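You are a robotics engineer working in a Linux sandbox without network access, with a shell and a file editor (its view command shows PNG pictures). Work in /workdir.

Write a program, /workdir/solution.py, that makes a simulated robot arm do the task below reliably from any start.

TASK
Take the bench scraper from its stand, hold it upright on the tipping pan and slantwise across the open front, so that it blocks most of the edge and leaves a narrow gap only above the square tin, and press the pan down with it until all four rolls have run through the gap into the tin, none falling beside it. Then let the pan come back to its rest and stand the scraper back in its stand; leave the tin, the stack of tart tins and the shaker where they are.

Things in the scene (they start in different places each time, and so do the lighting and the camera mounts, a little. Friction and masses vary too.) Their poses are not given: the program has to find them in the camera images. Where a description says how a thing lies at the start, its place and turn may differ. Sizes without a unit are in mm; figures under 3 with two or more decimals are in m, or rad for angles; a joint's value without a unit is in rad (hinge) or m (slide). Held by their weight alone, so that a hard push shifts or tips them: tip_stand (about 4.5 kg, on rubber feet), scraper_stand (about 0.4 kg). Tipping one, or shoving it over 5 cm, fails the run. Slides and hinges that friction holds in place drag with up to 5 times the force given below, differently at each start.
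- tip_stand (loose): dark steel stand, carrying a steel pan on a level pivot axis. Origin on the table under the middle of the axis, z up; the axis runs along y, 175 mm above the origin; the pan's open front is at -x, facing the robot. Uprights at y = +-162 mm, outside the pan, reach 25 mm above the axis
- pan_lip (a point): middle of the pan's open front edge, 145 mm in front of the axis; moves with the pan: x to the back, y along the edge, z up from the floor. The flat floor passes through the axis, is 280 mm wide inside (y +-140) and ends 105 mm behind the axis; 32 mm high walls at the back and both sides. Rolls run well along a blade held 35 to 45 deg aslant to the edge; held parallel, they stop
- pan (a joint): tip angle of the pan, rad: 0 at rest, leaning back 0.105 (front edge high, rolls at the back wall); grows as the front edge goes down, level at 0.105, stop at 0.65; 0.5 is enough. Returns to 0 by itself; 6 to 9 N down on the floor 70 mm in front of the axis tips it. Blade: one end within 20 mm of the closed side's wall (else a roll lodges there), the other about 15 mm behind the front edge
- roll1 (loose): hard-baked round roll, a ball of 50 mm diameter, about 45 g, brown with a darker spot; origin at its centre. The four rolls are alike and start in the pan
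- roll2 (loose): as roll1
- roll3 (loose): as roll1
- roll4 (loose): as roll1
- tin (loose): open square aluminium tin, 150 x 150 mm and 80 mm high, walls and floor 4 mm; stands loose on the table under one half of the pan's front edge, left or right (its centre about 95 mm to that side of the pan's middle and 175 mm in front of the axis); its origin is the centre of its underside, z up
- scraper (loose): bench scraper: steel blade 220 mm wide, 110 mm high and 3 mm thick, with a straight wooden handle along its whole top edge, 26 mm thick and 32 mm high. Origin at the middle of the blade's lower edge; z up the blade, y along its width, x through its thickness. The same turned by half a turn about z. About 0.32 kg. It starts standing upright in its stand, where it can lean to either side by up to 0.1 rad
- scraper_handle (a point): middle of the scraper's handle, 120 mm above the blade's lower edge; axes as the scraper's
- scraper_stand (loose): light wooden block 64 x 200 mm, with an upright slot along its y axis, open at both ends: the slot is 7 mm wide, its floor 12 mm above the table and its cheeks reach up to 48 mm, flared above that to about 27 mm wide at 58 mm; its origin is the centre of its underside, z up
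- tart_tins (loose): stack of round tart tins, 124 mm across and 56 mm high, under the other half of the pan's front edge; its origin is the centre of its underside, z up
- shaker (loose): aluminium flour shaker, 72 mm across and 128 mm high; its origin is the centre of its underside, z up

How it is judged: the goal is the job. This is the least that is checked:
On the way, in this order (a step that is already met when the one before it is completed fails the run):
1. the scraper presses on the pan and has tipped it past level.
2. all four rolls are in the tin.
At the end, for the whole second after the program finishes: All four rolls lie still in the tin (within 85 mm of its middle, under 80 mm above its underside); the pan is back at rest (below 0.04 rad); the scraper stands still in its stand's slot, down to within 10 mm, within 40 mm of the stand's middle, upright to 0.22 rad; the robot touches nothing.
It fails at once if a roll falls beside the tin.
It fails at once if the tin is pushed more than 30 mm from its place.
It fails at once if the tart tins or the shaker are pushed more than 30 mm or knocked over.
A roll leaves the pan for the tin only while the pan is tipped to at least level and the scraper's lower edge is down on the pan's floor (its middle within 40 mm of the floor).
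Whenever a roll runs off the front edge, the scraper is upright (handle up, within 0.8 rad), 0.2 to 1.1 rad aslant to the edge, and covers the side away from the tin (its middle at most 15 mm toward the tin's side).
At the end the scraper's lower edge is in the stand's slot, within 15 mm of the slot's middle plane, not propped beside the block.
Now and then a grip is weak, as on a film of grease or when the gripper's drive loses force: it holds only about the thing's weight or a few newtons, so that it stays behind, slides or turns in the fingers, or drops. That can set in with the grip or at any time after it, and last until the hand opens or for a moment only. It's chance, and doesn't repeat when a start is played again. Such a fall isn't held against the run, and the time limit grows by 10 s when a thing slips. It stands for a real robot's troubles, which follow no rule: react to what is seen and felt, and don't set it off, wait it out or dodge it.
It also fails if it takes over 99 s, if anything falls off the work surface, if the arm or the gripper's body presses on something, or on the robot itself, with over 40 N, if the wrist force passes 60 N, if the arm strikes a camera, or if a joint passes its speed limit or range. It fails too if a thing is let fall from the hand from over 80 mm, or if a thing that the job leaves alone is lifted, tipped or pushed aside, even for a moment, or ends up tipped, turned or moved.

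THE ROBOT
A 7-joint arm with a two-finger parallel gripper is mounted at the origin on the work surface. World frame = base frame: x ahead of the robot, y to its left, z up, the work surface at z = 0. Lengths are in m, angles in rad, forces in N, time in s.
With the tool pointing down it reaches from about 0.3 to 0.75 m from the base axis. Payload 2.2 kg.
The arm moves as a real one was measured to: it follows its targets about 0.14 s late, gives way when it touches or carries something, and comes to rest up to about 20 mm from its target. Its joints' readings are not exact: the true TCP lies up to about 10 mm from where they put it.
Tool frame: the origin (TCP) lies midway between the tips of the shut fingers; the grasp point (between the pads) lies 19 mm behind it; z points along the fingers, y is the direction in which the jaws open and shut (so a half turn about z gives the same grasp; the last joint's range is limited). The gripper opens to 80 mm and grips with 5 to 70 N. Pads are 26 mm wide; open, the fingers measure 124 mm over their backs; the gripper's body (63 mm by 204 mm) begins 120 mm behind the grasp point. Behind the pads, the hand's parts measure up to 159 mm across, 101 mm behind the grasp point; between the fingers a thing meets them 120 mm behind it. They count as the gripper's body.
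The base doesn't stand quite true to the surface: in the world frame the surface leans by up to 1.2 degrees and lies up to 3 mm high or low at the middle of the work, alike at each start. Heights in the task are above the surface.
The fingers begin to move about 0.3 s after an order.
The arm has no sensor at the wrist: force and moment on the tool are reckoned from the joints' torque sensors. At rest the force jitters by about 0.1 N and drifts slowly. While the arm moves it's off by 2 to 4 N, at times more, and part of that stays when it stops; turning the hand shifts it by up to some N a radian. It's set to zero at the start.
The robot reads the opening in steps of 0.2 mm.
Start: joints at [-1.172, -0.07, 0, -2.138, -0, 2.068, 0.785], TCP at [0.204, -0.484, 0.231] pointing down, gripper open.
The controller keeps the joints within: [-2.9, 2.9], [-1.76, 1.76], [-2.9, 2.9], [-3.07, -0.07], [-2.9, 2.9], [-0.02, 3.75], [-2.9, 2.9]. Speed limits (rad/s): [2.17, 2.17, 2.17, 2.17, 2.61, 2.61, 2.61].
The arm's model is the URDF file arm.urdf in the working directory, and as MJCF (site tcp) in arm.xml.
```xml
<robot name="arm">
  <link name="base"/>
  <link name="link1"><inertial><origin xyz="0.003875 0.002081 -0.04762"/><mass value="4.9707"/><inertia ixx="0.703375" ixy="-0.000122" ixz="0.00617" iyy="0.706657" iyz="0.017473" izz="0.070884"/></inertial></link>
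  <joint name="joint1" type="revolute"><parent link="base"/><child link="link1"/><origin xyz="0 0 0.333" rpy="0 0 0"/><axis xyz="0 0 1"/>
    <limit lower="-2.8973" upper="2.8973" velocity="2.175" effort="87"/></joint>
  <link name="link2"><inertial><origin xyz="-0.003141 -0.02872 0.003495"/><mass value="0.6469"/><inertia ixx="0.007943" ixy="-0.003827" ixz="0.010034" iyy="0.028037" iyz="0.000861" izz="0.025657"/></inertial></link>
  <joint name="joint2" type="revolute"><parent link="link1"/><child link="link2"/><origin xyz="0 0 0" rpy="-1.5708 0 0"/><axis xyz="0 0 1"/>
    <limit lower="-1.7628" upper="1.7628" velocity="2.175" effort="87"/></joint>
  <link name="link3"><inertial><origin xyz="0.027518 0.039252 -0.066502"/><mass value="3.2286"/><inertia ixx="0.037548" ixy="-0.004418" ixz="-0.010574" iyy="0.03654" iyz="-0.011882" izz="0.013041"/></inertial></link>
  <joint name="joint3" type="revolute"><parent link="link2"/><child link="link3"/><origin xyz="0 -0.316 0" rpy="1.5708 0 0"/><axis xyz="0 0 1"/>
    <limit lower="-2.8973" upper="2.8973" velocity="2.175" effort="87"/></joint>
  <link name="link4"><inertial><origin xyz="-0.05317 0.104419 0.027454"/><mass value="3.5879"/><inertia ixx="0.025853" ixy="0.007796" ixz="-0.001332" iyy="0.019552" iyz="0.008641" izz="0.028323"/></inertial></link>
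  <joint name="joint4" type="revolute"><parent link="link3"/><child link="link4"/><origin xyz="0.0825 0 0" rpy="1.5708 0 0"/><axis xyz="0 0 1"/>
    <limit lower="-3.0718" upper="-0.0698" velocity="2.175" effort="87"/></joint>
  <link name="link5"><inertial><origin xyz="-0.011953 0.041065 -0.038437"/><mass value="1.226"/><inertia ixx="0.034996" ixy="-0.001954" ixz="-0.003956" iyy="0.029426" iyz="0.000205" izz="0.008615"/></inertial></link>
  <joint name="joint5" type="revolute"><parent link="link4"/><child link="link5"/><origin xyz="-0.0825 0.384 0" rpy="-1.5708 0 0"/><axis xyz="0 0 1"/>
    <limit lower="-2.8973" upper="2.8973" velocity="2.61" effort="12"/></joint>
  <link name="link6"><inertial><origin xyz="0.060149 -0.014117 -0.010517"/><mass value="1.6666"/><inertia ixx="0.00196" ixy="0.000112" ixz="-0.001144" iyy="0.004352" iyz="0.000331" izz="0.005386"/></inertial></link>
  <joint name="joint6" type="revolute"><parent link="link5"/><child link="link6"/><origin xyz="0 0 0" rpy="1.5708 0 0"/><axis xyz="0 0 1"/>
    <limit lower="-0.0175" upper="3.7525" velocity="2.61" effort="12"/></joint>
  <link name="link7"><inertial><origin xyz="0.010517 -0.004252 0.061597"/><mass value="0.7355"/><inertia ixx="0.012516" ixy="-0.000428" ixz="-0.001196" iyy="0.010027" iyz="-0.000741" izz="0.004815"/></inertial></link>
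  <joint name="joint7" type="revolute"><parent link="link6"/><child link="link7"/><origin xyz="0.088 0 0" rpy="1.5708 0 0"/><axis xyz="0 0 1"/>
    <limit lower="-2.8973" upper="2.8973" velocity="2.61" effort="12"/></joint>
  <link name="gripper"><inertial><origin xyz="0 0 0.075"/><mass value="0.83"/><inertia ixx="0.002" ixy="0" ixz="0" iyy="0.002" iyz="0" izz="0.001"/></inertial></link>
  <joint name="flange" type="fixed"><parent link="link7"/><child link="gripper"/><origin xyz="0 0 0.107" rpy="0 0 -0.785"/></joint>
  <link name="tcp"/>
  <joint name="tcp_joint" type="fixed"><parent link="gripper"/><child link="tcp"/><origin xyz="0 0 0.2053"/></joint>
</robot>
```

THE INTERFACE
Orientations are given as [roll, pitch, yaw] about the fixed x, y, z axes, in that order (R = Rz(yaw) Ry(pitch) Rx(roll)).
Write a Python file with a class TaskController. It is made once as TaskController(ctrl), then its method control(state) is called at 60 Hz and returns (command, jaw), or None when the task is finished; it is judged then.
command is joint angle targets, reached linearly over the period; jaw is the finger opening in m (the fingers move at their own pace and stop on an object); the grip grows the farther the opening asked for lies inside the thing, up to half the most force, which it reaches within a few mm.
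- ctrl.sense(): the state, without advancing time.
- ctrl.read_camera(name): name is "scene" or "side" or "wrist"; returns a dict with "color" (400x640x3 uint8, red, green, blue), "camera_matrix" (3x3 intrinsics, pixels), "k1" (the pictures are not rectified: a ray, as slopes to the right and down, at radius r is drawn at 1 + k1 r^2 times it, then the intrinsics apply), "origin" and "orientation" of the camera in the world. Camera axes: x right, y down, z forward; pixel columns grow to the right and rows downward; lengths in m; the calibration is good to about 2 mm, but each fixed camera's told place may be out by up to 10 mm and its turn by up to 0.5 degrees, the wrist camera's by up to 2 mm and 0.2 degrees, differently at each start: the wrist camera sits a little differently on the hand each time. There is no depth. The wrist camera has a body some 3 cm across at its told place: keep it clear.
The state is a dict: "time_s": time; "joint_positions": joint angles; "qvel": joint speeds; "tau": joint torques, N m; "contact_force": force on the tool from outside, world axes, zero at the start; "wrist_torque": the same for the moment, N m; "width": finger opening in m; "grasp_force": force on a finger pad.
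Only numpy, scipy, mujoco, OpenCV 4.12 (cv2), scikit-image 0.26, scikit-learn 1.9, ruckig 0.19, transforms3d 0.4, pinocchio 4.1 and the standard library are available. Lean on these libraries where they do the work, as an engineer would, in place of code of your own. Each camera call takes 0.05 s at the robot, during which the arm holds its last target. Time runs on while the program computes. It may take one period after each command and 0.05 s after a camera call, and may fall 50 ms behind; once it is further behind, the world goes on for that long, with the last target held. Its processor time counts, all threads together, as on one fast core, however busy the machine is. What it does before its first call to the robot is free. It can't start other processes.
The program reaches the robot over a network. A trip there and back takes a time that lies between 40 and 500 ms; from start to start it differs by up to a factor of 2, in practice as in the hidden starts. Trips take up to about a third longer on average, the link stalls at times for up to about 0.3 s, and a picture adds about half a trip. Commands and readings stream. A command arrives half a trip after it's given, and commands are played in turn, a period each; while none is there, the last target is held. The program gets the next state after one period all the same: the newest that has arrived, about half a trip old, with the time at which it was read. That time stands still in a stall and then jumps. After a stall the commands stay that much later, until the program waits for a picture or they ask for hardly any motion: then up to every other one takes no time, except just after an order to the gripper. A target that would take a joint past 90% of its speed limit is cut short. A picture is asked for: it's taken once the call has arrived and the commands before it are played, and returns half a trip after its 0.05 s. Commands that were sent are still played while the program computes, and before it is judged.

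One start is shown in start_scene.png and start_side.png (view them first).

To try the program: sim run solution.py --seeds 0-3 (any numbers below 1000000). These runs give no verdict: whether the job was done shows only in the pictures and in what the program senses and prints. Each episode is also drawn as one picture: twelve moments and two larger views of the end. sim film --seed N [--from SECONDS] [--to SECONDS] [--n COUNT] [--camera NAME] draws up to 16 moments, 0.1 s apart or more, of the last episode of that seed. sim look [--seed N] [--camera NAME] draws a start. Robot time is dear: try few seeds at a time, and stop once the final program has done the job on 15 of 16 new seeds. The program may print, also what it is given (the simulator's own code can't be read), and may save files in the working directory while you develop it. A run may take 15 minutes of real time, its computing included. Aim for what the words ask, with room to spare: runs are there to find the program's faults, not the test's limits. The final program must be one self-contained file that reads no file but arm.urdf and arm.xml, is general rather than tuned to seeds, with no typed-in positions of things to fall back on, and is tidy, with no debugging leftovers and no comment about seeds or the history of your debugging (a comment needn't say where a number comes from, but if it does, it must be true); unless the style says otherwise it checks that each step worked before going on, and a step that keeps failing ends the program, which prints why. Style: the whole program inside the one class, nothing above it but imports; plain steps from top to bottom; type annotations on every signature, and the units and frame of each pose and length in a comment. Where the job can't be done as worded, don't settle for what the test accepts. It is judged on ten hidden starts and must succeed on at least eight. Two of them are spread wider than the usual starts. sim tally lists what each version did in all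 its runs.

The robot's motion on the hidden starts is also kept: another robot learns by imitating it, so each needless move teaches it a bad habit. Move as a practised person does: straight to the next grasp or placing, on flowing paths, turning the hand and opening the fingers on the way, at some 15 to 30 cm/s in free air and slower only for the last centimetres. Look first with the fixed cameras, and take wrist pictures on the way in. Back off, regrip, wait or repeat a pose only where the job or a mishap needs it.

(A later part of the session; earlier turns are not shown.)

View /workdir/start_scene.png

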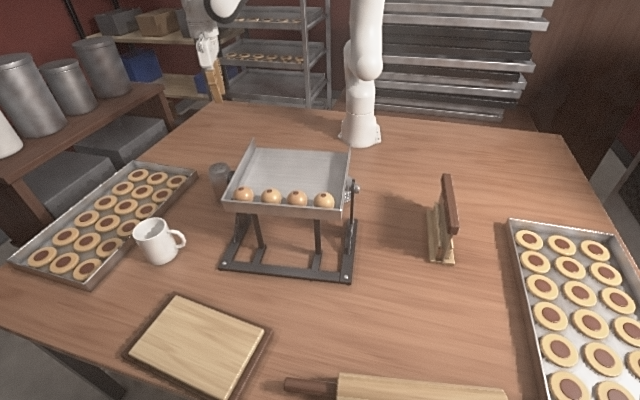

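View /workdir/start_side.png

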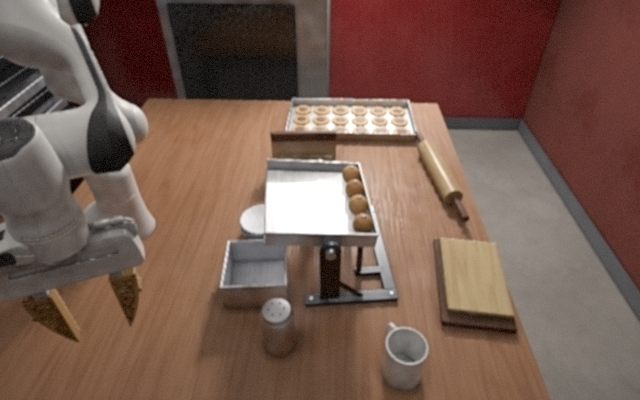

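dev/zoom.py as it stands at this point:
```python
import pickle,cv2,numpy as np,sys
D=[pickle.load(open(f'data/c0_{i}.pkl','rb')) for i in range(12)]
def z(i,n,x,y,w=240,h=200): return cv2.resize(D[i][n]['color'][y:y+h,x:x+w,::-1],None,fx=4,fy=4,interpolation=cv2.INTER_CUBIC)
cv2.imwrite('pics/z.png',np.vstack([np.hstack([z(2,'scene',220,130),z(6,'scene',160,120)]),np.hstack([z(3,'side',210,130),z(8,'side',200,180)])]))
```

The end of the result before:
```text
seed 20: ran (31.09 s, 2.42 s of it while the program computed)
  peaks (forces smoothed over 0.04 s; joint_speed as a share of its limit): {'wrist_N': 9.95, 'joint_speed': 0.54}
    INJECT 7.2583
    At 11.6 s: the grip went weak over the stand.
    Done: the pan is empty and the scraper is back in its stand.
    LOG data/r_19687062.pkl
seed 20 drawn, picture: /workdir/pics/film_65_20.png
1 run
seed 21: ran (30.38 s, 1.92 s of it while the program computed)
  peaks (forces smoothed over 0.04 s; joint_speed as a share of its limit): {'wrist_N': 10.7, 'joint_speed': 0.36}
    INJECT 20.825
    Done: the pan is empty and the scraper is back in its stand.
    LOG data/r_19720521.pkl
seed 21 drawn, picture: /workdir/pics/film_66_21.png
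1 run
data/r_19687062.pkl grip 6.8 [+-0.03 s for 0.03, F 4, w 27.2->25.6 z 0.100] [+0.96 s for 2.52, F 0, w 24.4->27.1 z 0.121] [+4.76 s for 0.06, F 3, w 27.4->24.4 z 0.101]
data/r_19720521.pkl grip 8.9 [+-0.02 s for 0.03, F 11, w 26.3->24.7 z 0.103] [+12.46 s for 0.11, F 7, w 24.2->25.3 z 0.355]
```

```bash
cd /workdir; sim run solution.py --seeds 500-507 | tee dev/final1.txt | grep -v printed
```

```text
seed 500: ran (25.96 s, 1.4 s of it while the program computed)
  peaks (forces smoothed over 0.04 s; joint_speed as a share of its limit): {'wrist_N': 8.32, 'joint_speed': 0.51}
    Done: the pan is empty and the scraper is back in its stand.
seed 501: ran (26.51 s, 1.29 s of it while the program computed)
  peaks (forces smoothed over 0.04 s; joint_speed as a share of its limit): {'wrist_N': 8.75, 'joint_speed': 0.32}
    Done: the pan is empty and the scraper is back in its stand.
seed 502: ran (28.59 s, 1.79 s of it while the program computed)
  peaks (forces smoothed over 0.04 s; joint_speed as a share of its limit): {'wrist_N': 4.44, 'joint_speed': 0.33}
    Done: the pan is empty and the scraper is back in its stand.
seed 503: ran (28.71 s, 1.33 s of it while the program computed)
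  peaks (forces smoothed over 0.04 s; joint_speed as a share of its limit): {'wrist_N': 9.36, 'joint_speed': 0.38}
    Done: the pan is empty and the scraper is back in its stand.
seed 504: ran (26.22 s, 1.64 s of it while the program computed)
  peaks (forces smoothed over 0.04 s; joint_speed as a share of its limit): {'wrist_N': 8.33, 'joint_speed': 0.36}
    Done: the pan is empty and the scraper is back in its stand.
seed 505: ran (27.62 s, 1.28 s of it while the program computed)
  peaks (forces smoothed over 0.04 s; joint_speed as a share of its limit): {'wrist_N': 12.17, 'joint_speed': 0.39}
    At 22.2 s: the blade caught above the slot.
    Done: the pan is empty and the scraper is back in its stand.
seed 506: ran (26.83 s, 1.32 s of it while the program computed)
  peaks (forces smoothed over 0.04 s; joint_speed as a share of its limit): {'wrist_N': 10.72, 'joint_speed': 0.53}
    Done: the pan is empty and the scraper is back in its stand.
seed 507: ran (27.22 s, 1.39 s of it while the program computed)
  peaks (forces smoothed over 0.04 s; joint_speed as a share of its limit): {'wrist_N': 11.4, 'joint_speed': 0.61}
    Done: the pan is empty and the scraper is back in its stand.
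seed 500 drawn, picture: /workdir/pics/film_74_500.png
seed 501 drawn, picture: /workdir/pics/film_74_501.png
seed 502 drawn, picture: /workdir/pics/film_74_502.png
seed 503 drawn, picture: /workdir/pics/film_74_503.png
seed 504 drawn, picture: /workdir/pics/film_74_504.png
seed 505 drawn, picture: /workdir/pics/film_74_505.png
seed 506 drawn, picture: /workdir/pics/film_74_506.png
seed 507 drawn, picture: /workdir/pics/film_74_507.png
8 run
```

```bash
cd /workdir; cat > dev/ends.py <<'E'
import cv2,sys,glob,numpy as np
ims=[]
for s in sys.argv[1:]:
    im=cv2.imread(sorted(glob.glob(f'pics/film_*_{s}.png'))[-1])[675:]; cv2.putText(im,s,(500,30),0,1,(0,255,0),2); ims.append(cv2.resize(im,None,fx=.85,fy=.85,interpolation=cv2.INTER_AREA))
cv2.imwrite('pics/z.png',np.vstack([np.hstack(ims[i:i+2]) for i in range(0,len(ims),2)]))
E
python dev/ends.py $(seq 500 507)
```

View /workdir/pics/z.png

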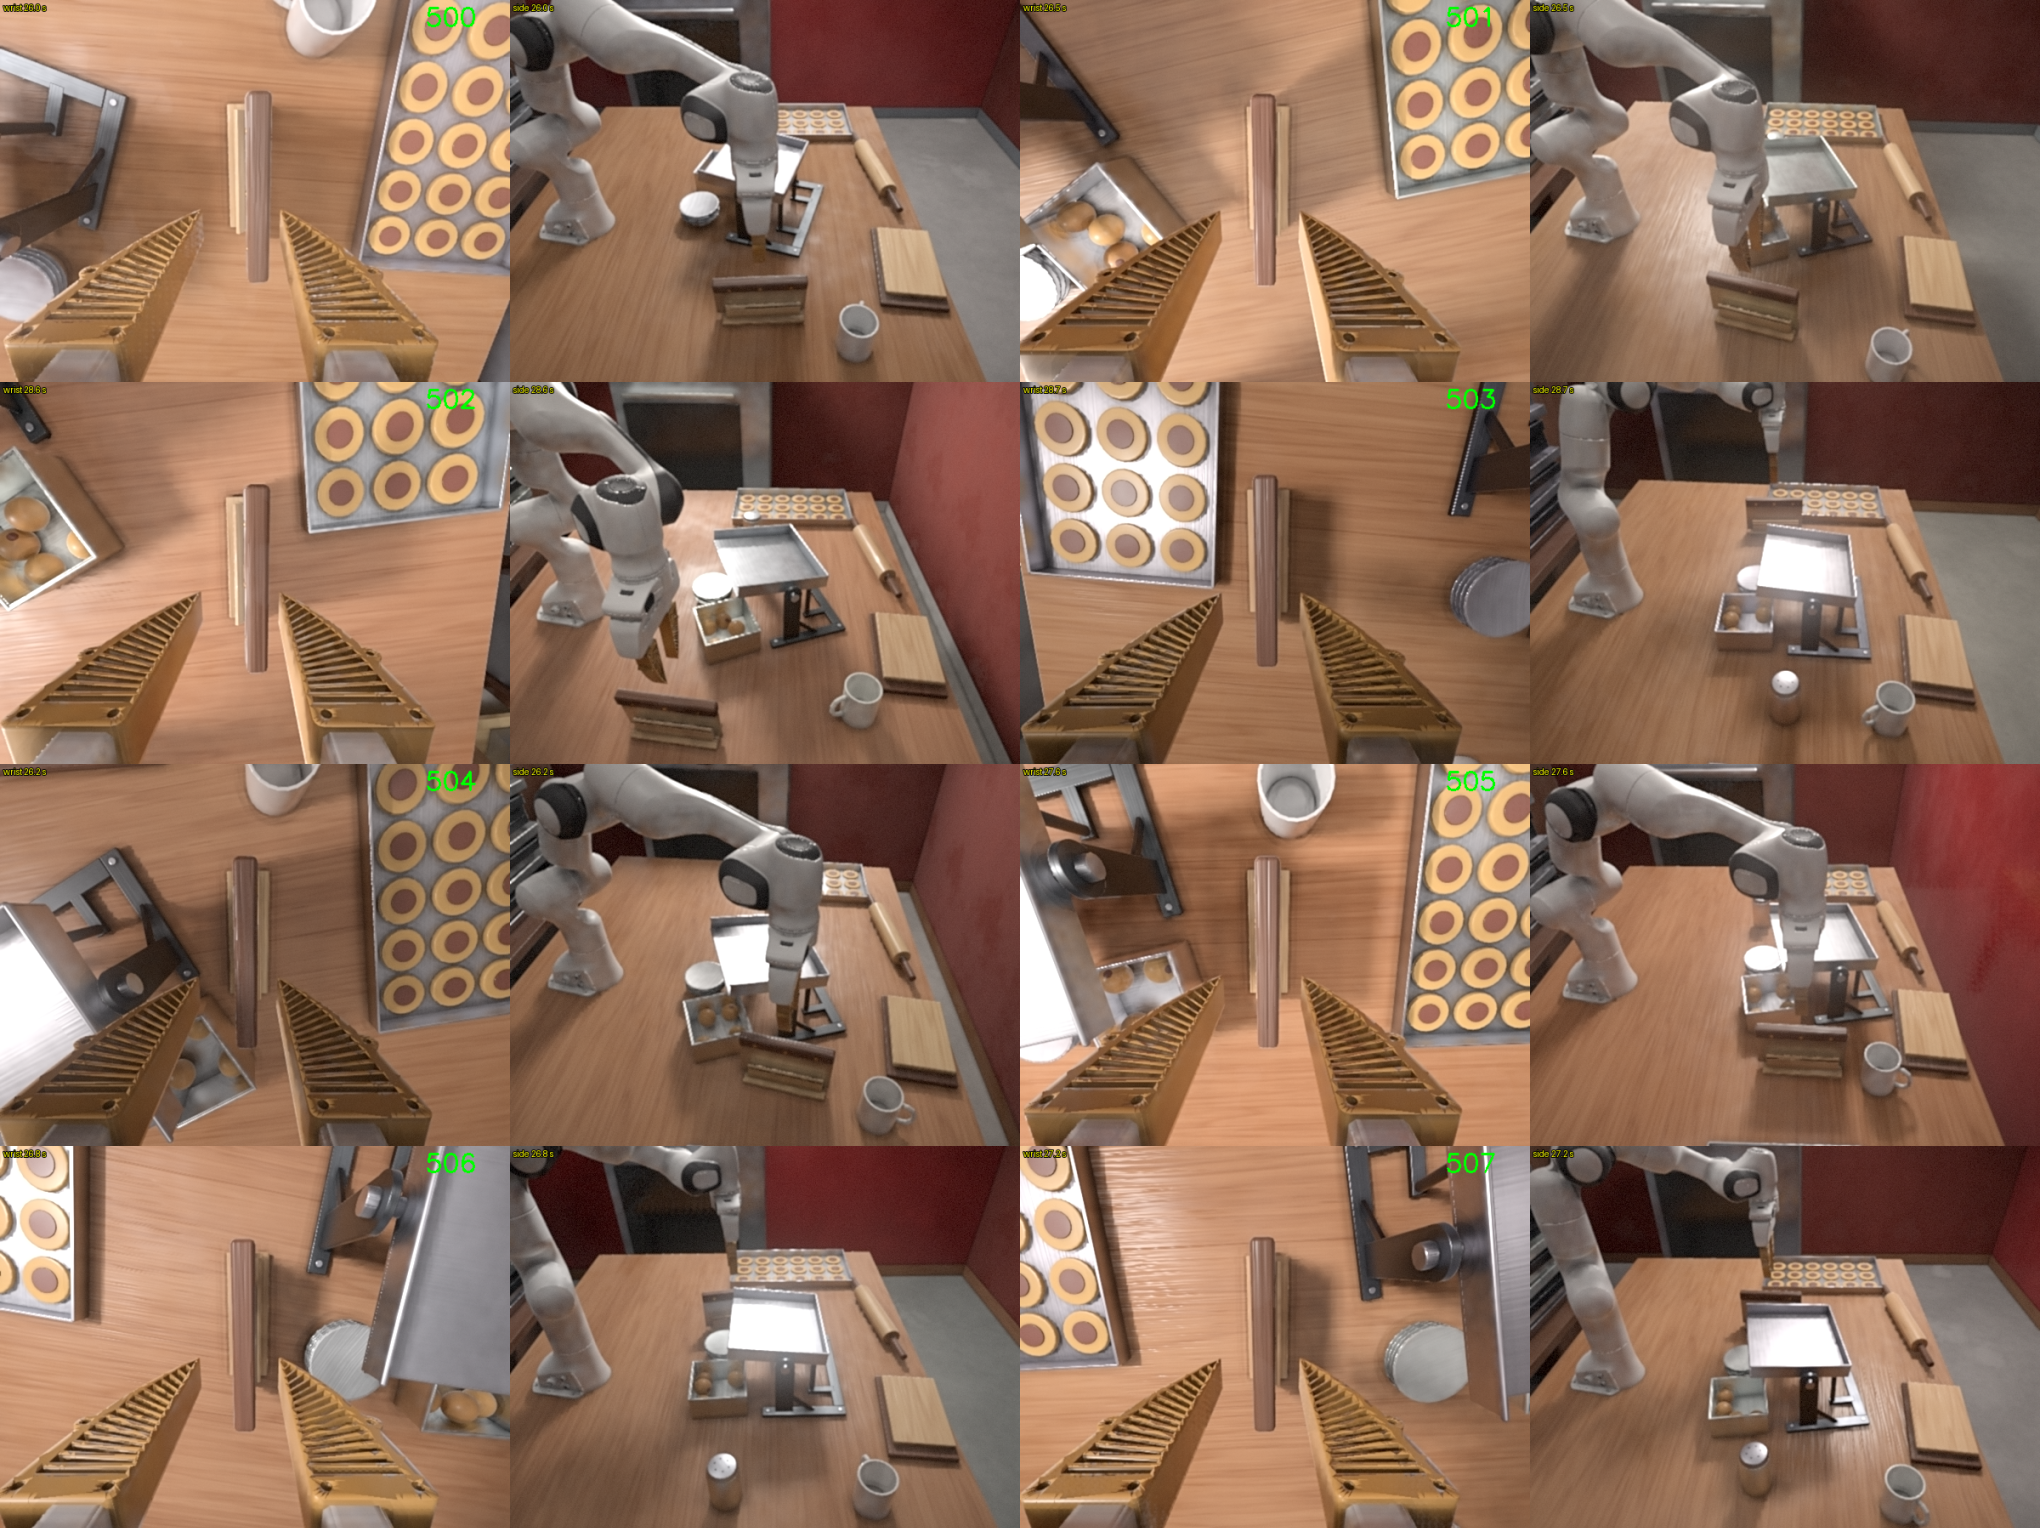

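```bash
cd /workdir; sim run solution.py --seeds 508-515 | tee dev/final2.txt | grep -v "printed\|drawn"; python dev/ends.py $(seq 508 515)
```

View /workdir/pics/z.png

```text
seed 508: ran (26.8 s, 1.76 s of it while the program computed)
  peaks (forces smoothed over 0.04 s; joint_speed as a share of its limit): {'wrist_N': 8.07, 'joint_speed': 0.37}
    Done: the pan is empty and the scraper is back in its stand.
seed 509: ran (28.52 s, 1.41 s of it while the program computed)
  peaks (forces smoothed over 0.04 s; joint_speed as a share of its limit): {'wrist_N': 8.0, 'joint_speed': 0.32}
    Done: the pan is empty and the scraper is back in its stand.
seed 510: ran (26.28 s, 1.86 s of it while the program computed)
  peaks (forces smoothed over 0.04 s; joint_speed as a share of its limit): {'wrist_N': 7.67, 'joint_speed': 0.35}
    Done: the pan is empty and the scraper is back in its stand.
seed 511: ran (26.56 s, 1.37 s of it while the program computed)
  peaks (forces smoothed over 0.04 s; joint_speed as a share of its limit): {'wrist_N': 8.23, 'joint_speed': 0.4}
    Done: the pan is empty and the scraper is back in its stand.
seed 512: ran (25.66 s, 1.32 s of it while the program computed)
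  peaks (forces smoothed over 0.04 s; joint_speed as a share of its limit): {'wrist_N': 10.72, 'joint_speed': 0.33}
    Done: the pan is empty and the scraper is back in its stand.
seed 513: ran (30.27 s, 1.38 s of it while the program computed)
  peaks (forces smoothed over 0.04 s; joint_speed as a share of its limit): {'wrist_N': 9.16, 'joint_speed': 0.37}
    At 11.0 s: the grip went weak over the stand.
    Done: the pan is empty and the scraper is back in its stand.
seed 514: ran (28.0 s, 1.32 s of it while the program computed)
  peaks (forces smoothed over 0.04 s; joint_speed as a share of its limit): {'wrist_N': 10.26, 'joint_speed': 0.37}
    Done: the pan is empty and the scraper is back in its stand.
seed 515: ran (26.92 s, 1.59 s of it while the program computed)
  peaks (forces smoothed over 0.04 s; joint_speed as a share of its limit): {'wrist_N': 11.76, 'joint_speed': 0.36}
    Done: the pan is empty and the scraper is back in its stand.
8 run
```

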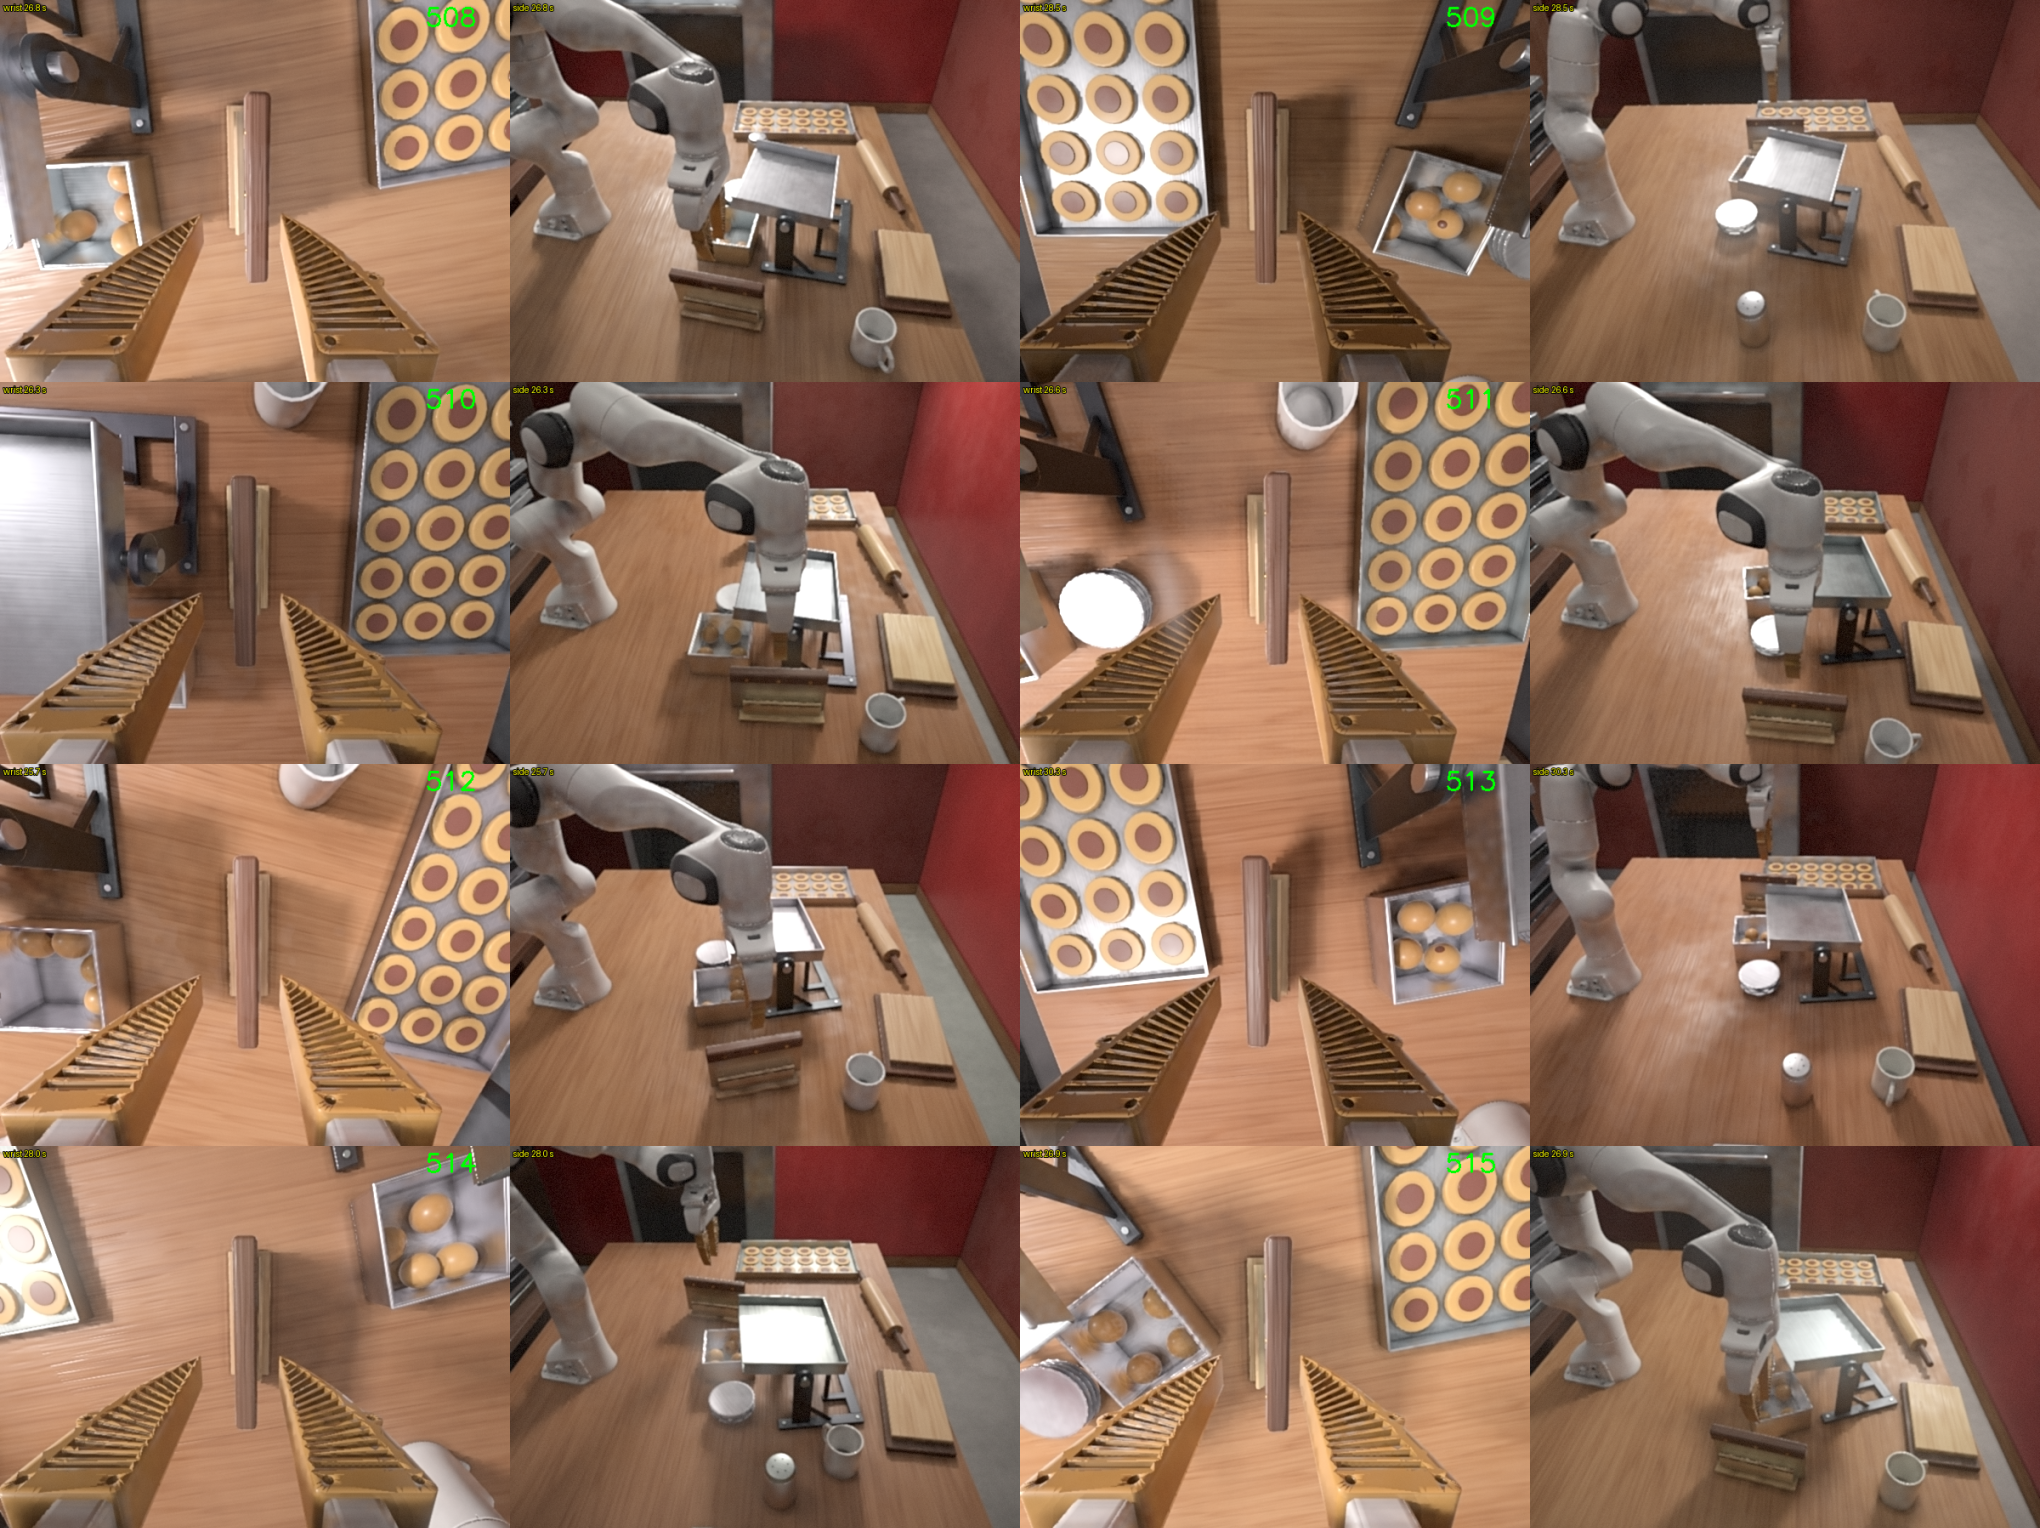

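```bash
cd /workdir; a=$(sim film --seed 500 --from 12 --to 18 --n 12 --camera scene | awk '{print $2}'); b=$(sim film --seed 510 --from 5 --to 23 --n 12 --camera scene| awk '{print $2}'); python -c "
import cv2,numpy as np; cv2.imwrite('pics/z.png',cv2.resize(np.vstack([cv2.imread('$a'),cv2.imread('$b')]),None,fx=1.4,fy=1.4))"; sim tally | tail -8; grep -n "seed\|DBG\|open(" solution.py; wc -l solution.py
```

View /workdir/pics/z.png

```text
version 9, dev/cap0.py: 24 runs, on seeds 100-123; peak wrist force 0 N, highest fall 0 mm, largest shift of a thing to be left alone 0 mm
version 10, dev/logged.py: 4 runs, on seeds 10,15-17; peak wrist force 12 N, highest fall 85 mm, largest shift of a thing to be left alone 3 mm
version 11, dev/inj_a.py: 1 runs, on seeds 18; peak wrist force 18 N, highest fall 59 mm, largest shift of a thing to be left alone 2 mm
version 12, dev/inj_b.py: 1 runs, on seeds 19; peak wrist force 8 N, highest fall 92 mm, largest shift of a thing to be left alone 2 mm
version 13, dev/inj_c.py: 1 runs, on seeds 20; peak wrist force 29 N, highest fall 18 mm, largest shift of a thing to be left alone 0 mm
version 14, dev/inj_c.py: 1 runs, on seeds 20; peak wrist force 10 N, highest fall 90 mm, largest shift of a thing to be left alone 1 mm
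version 15, dev/inj_d.py: 1 runs, on seeds 21; peak wrist force 11 N, highest fall 81 mm, largest shift of a thing to be left alone 2 mm
version 16, solution.py as it stands: 16 runs, on seeds 500-515; peak wrist force 12 N, highest fall 102 mm, largest shift of a thing to be left alone 3 mm
791 solution.py
```

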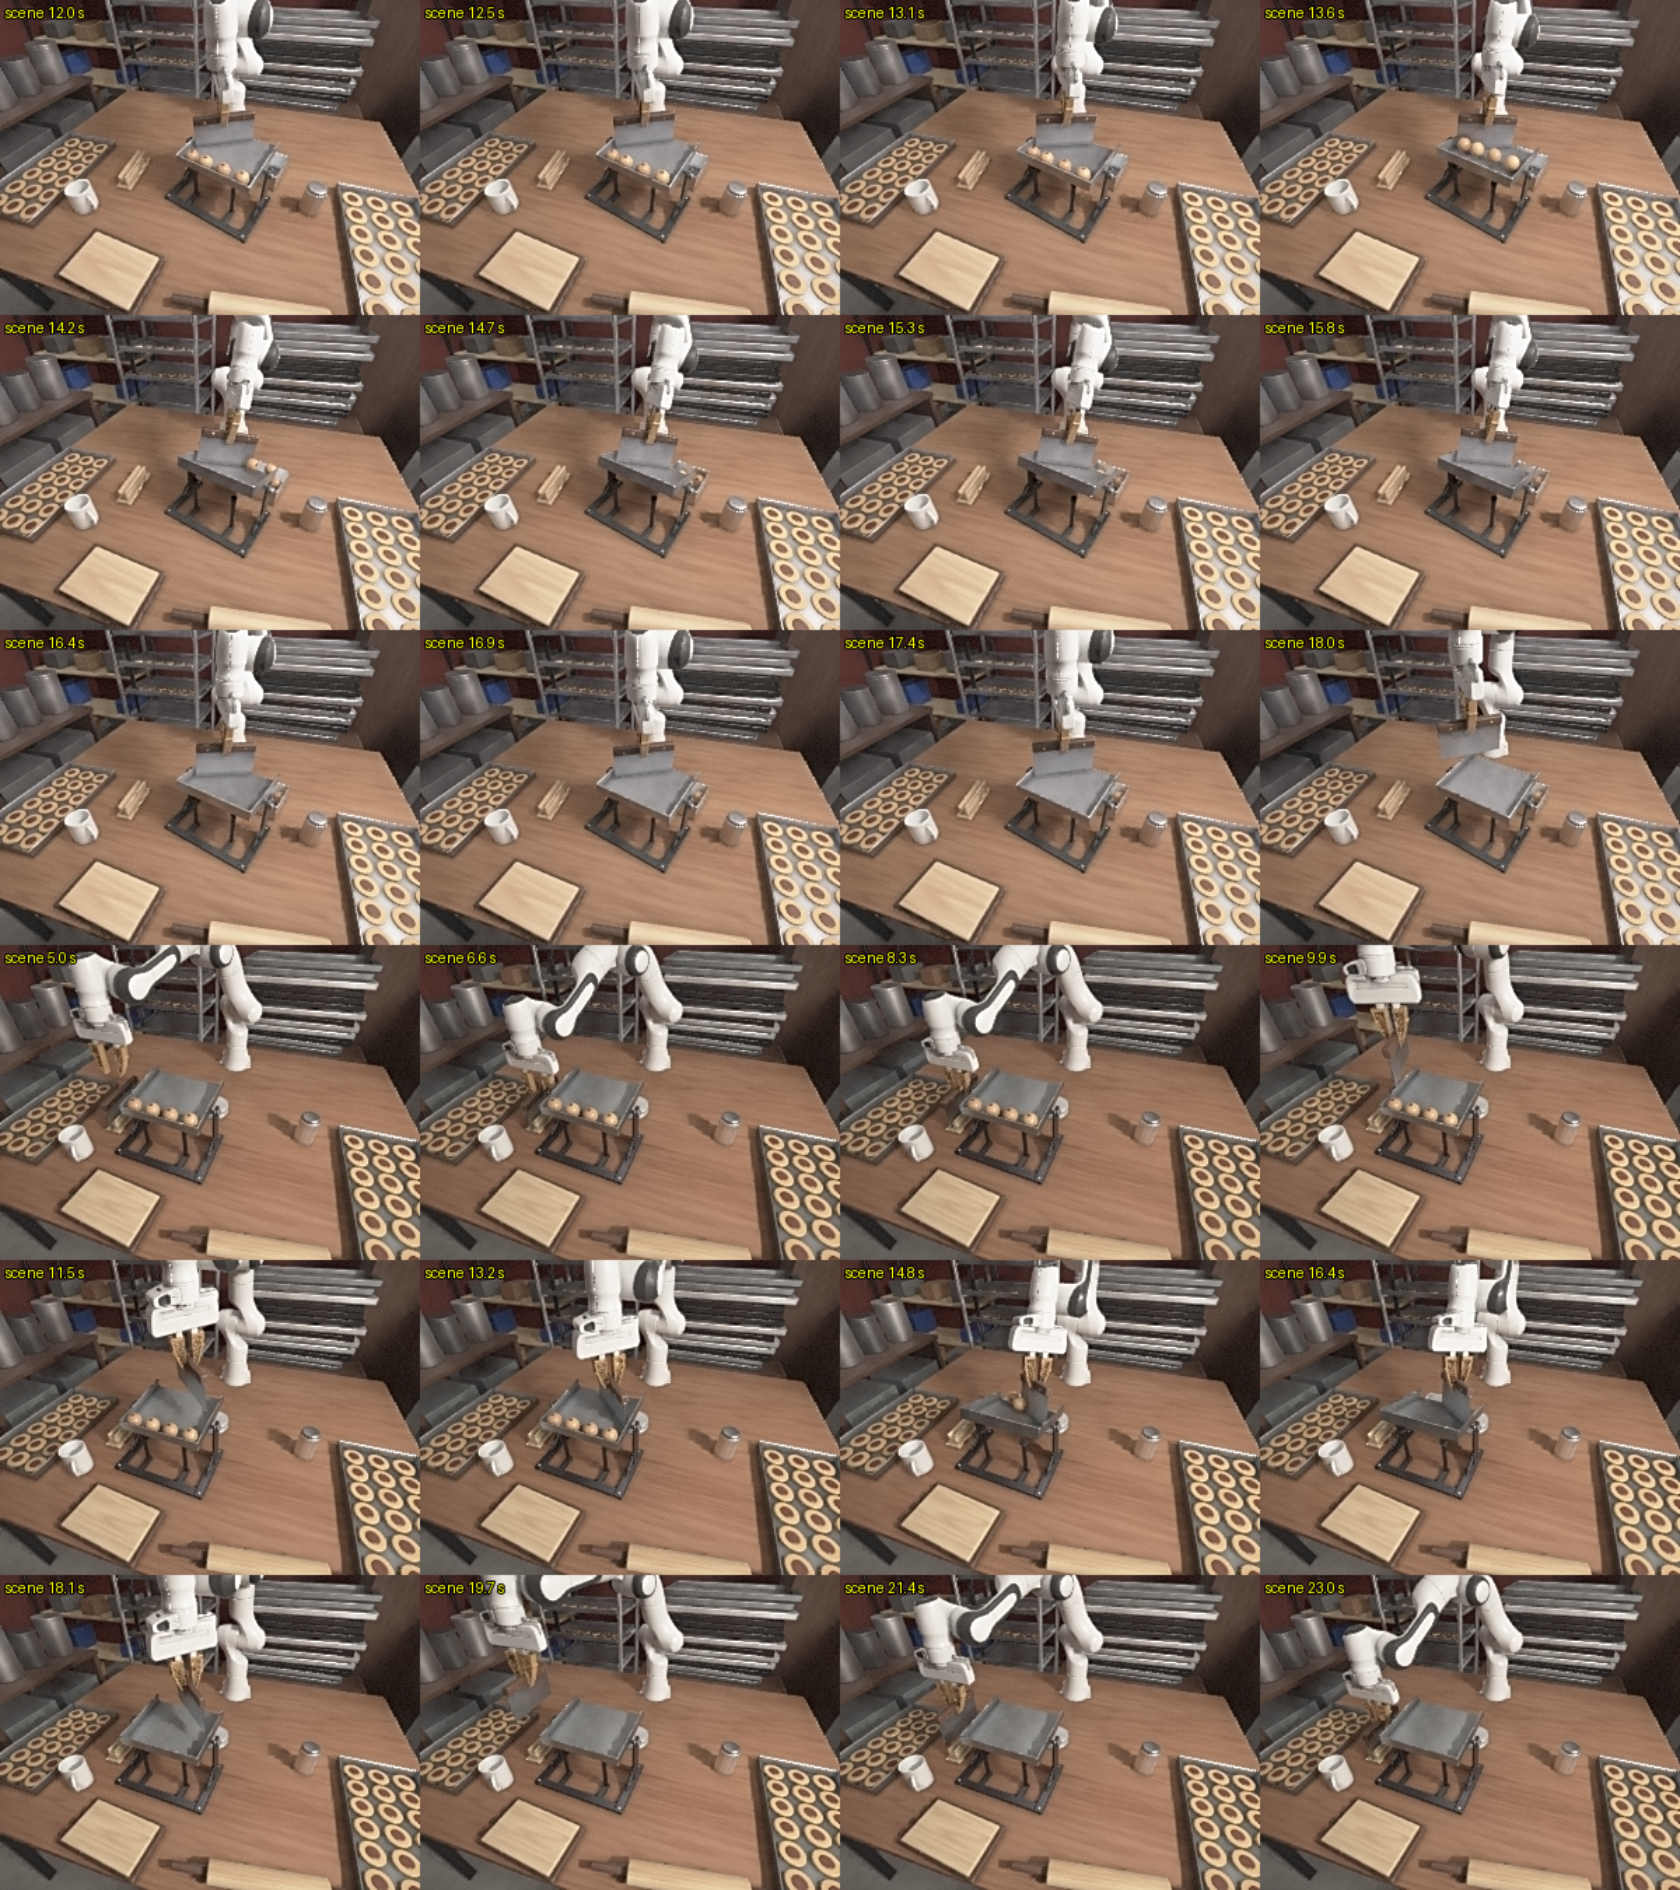

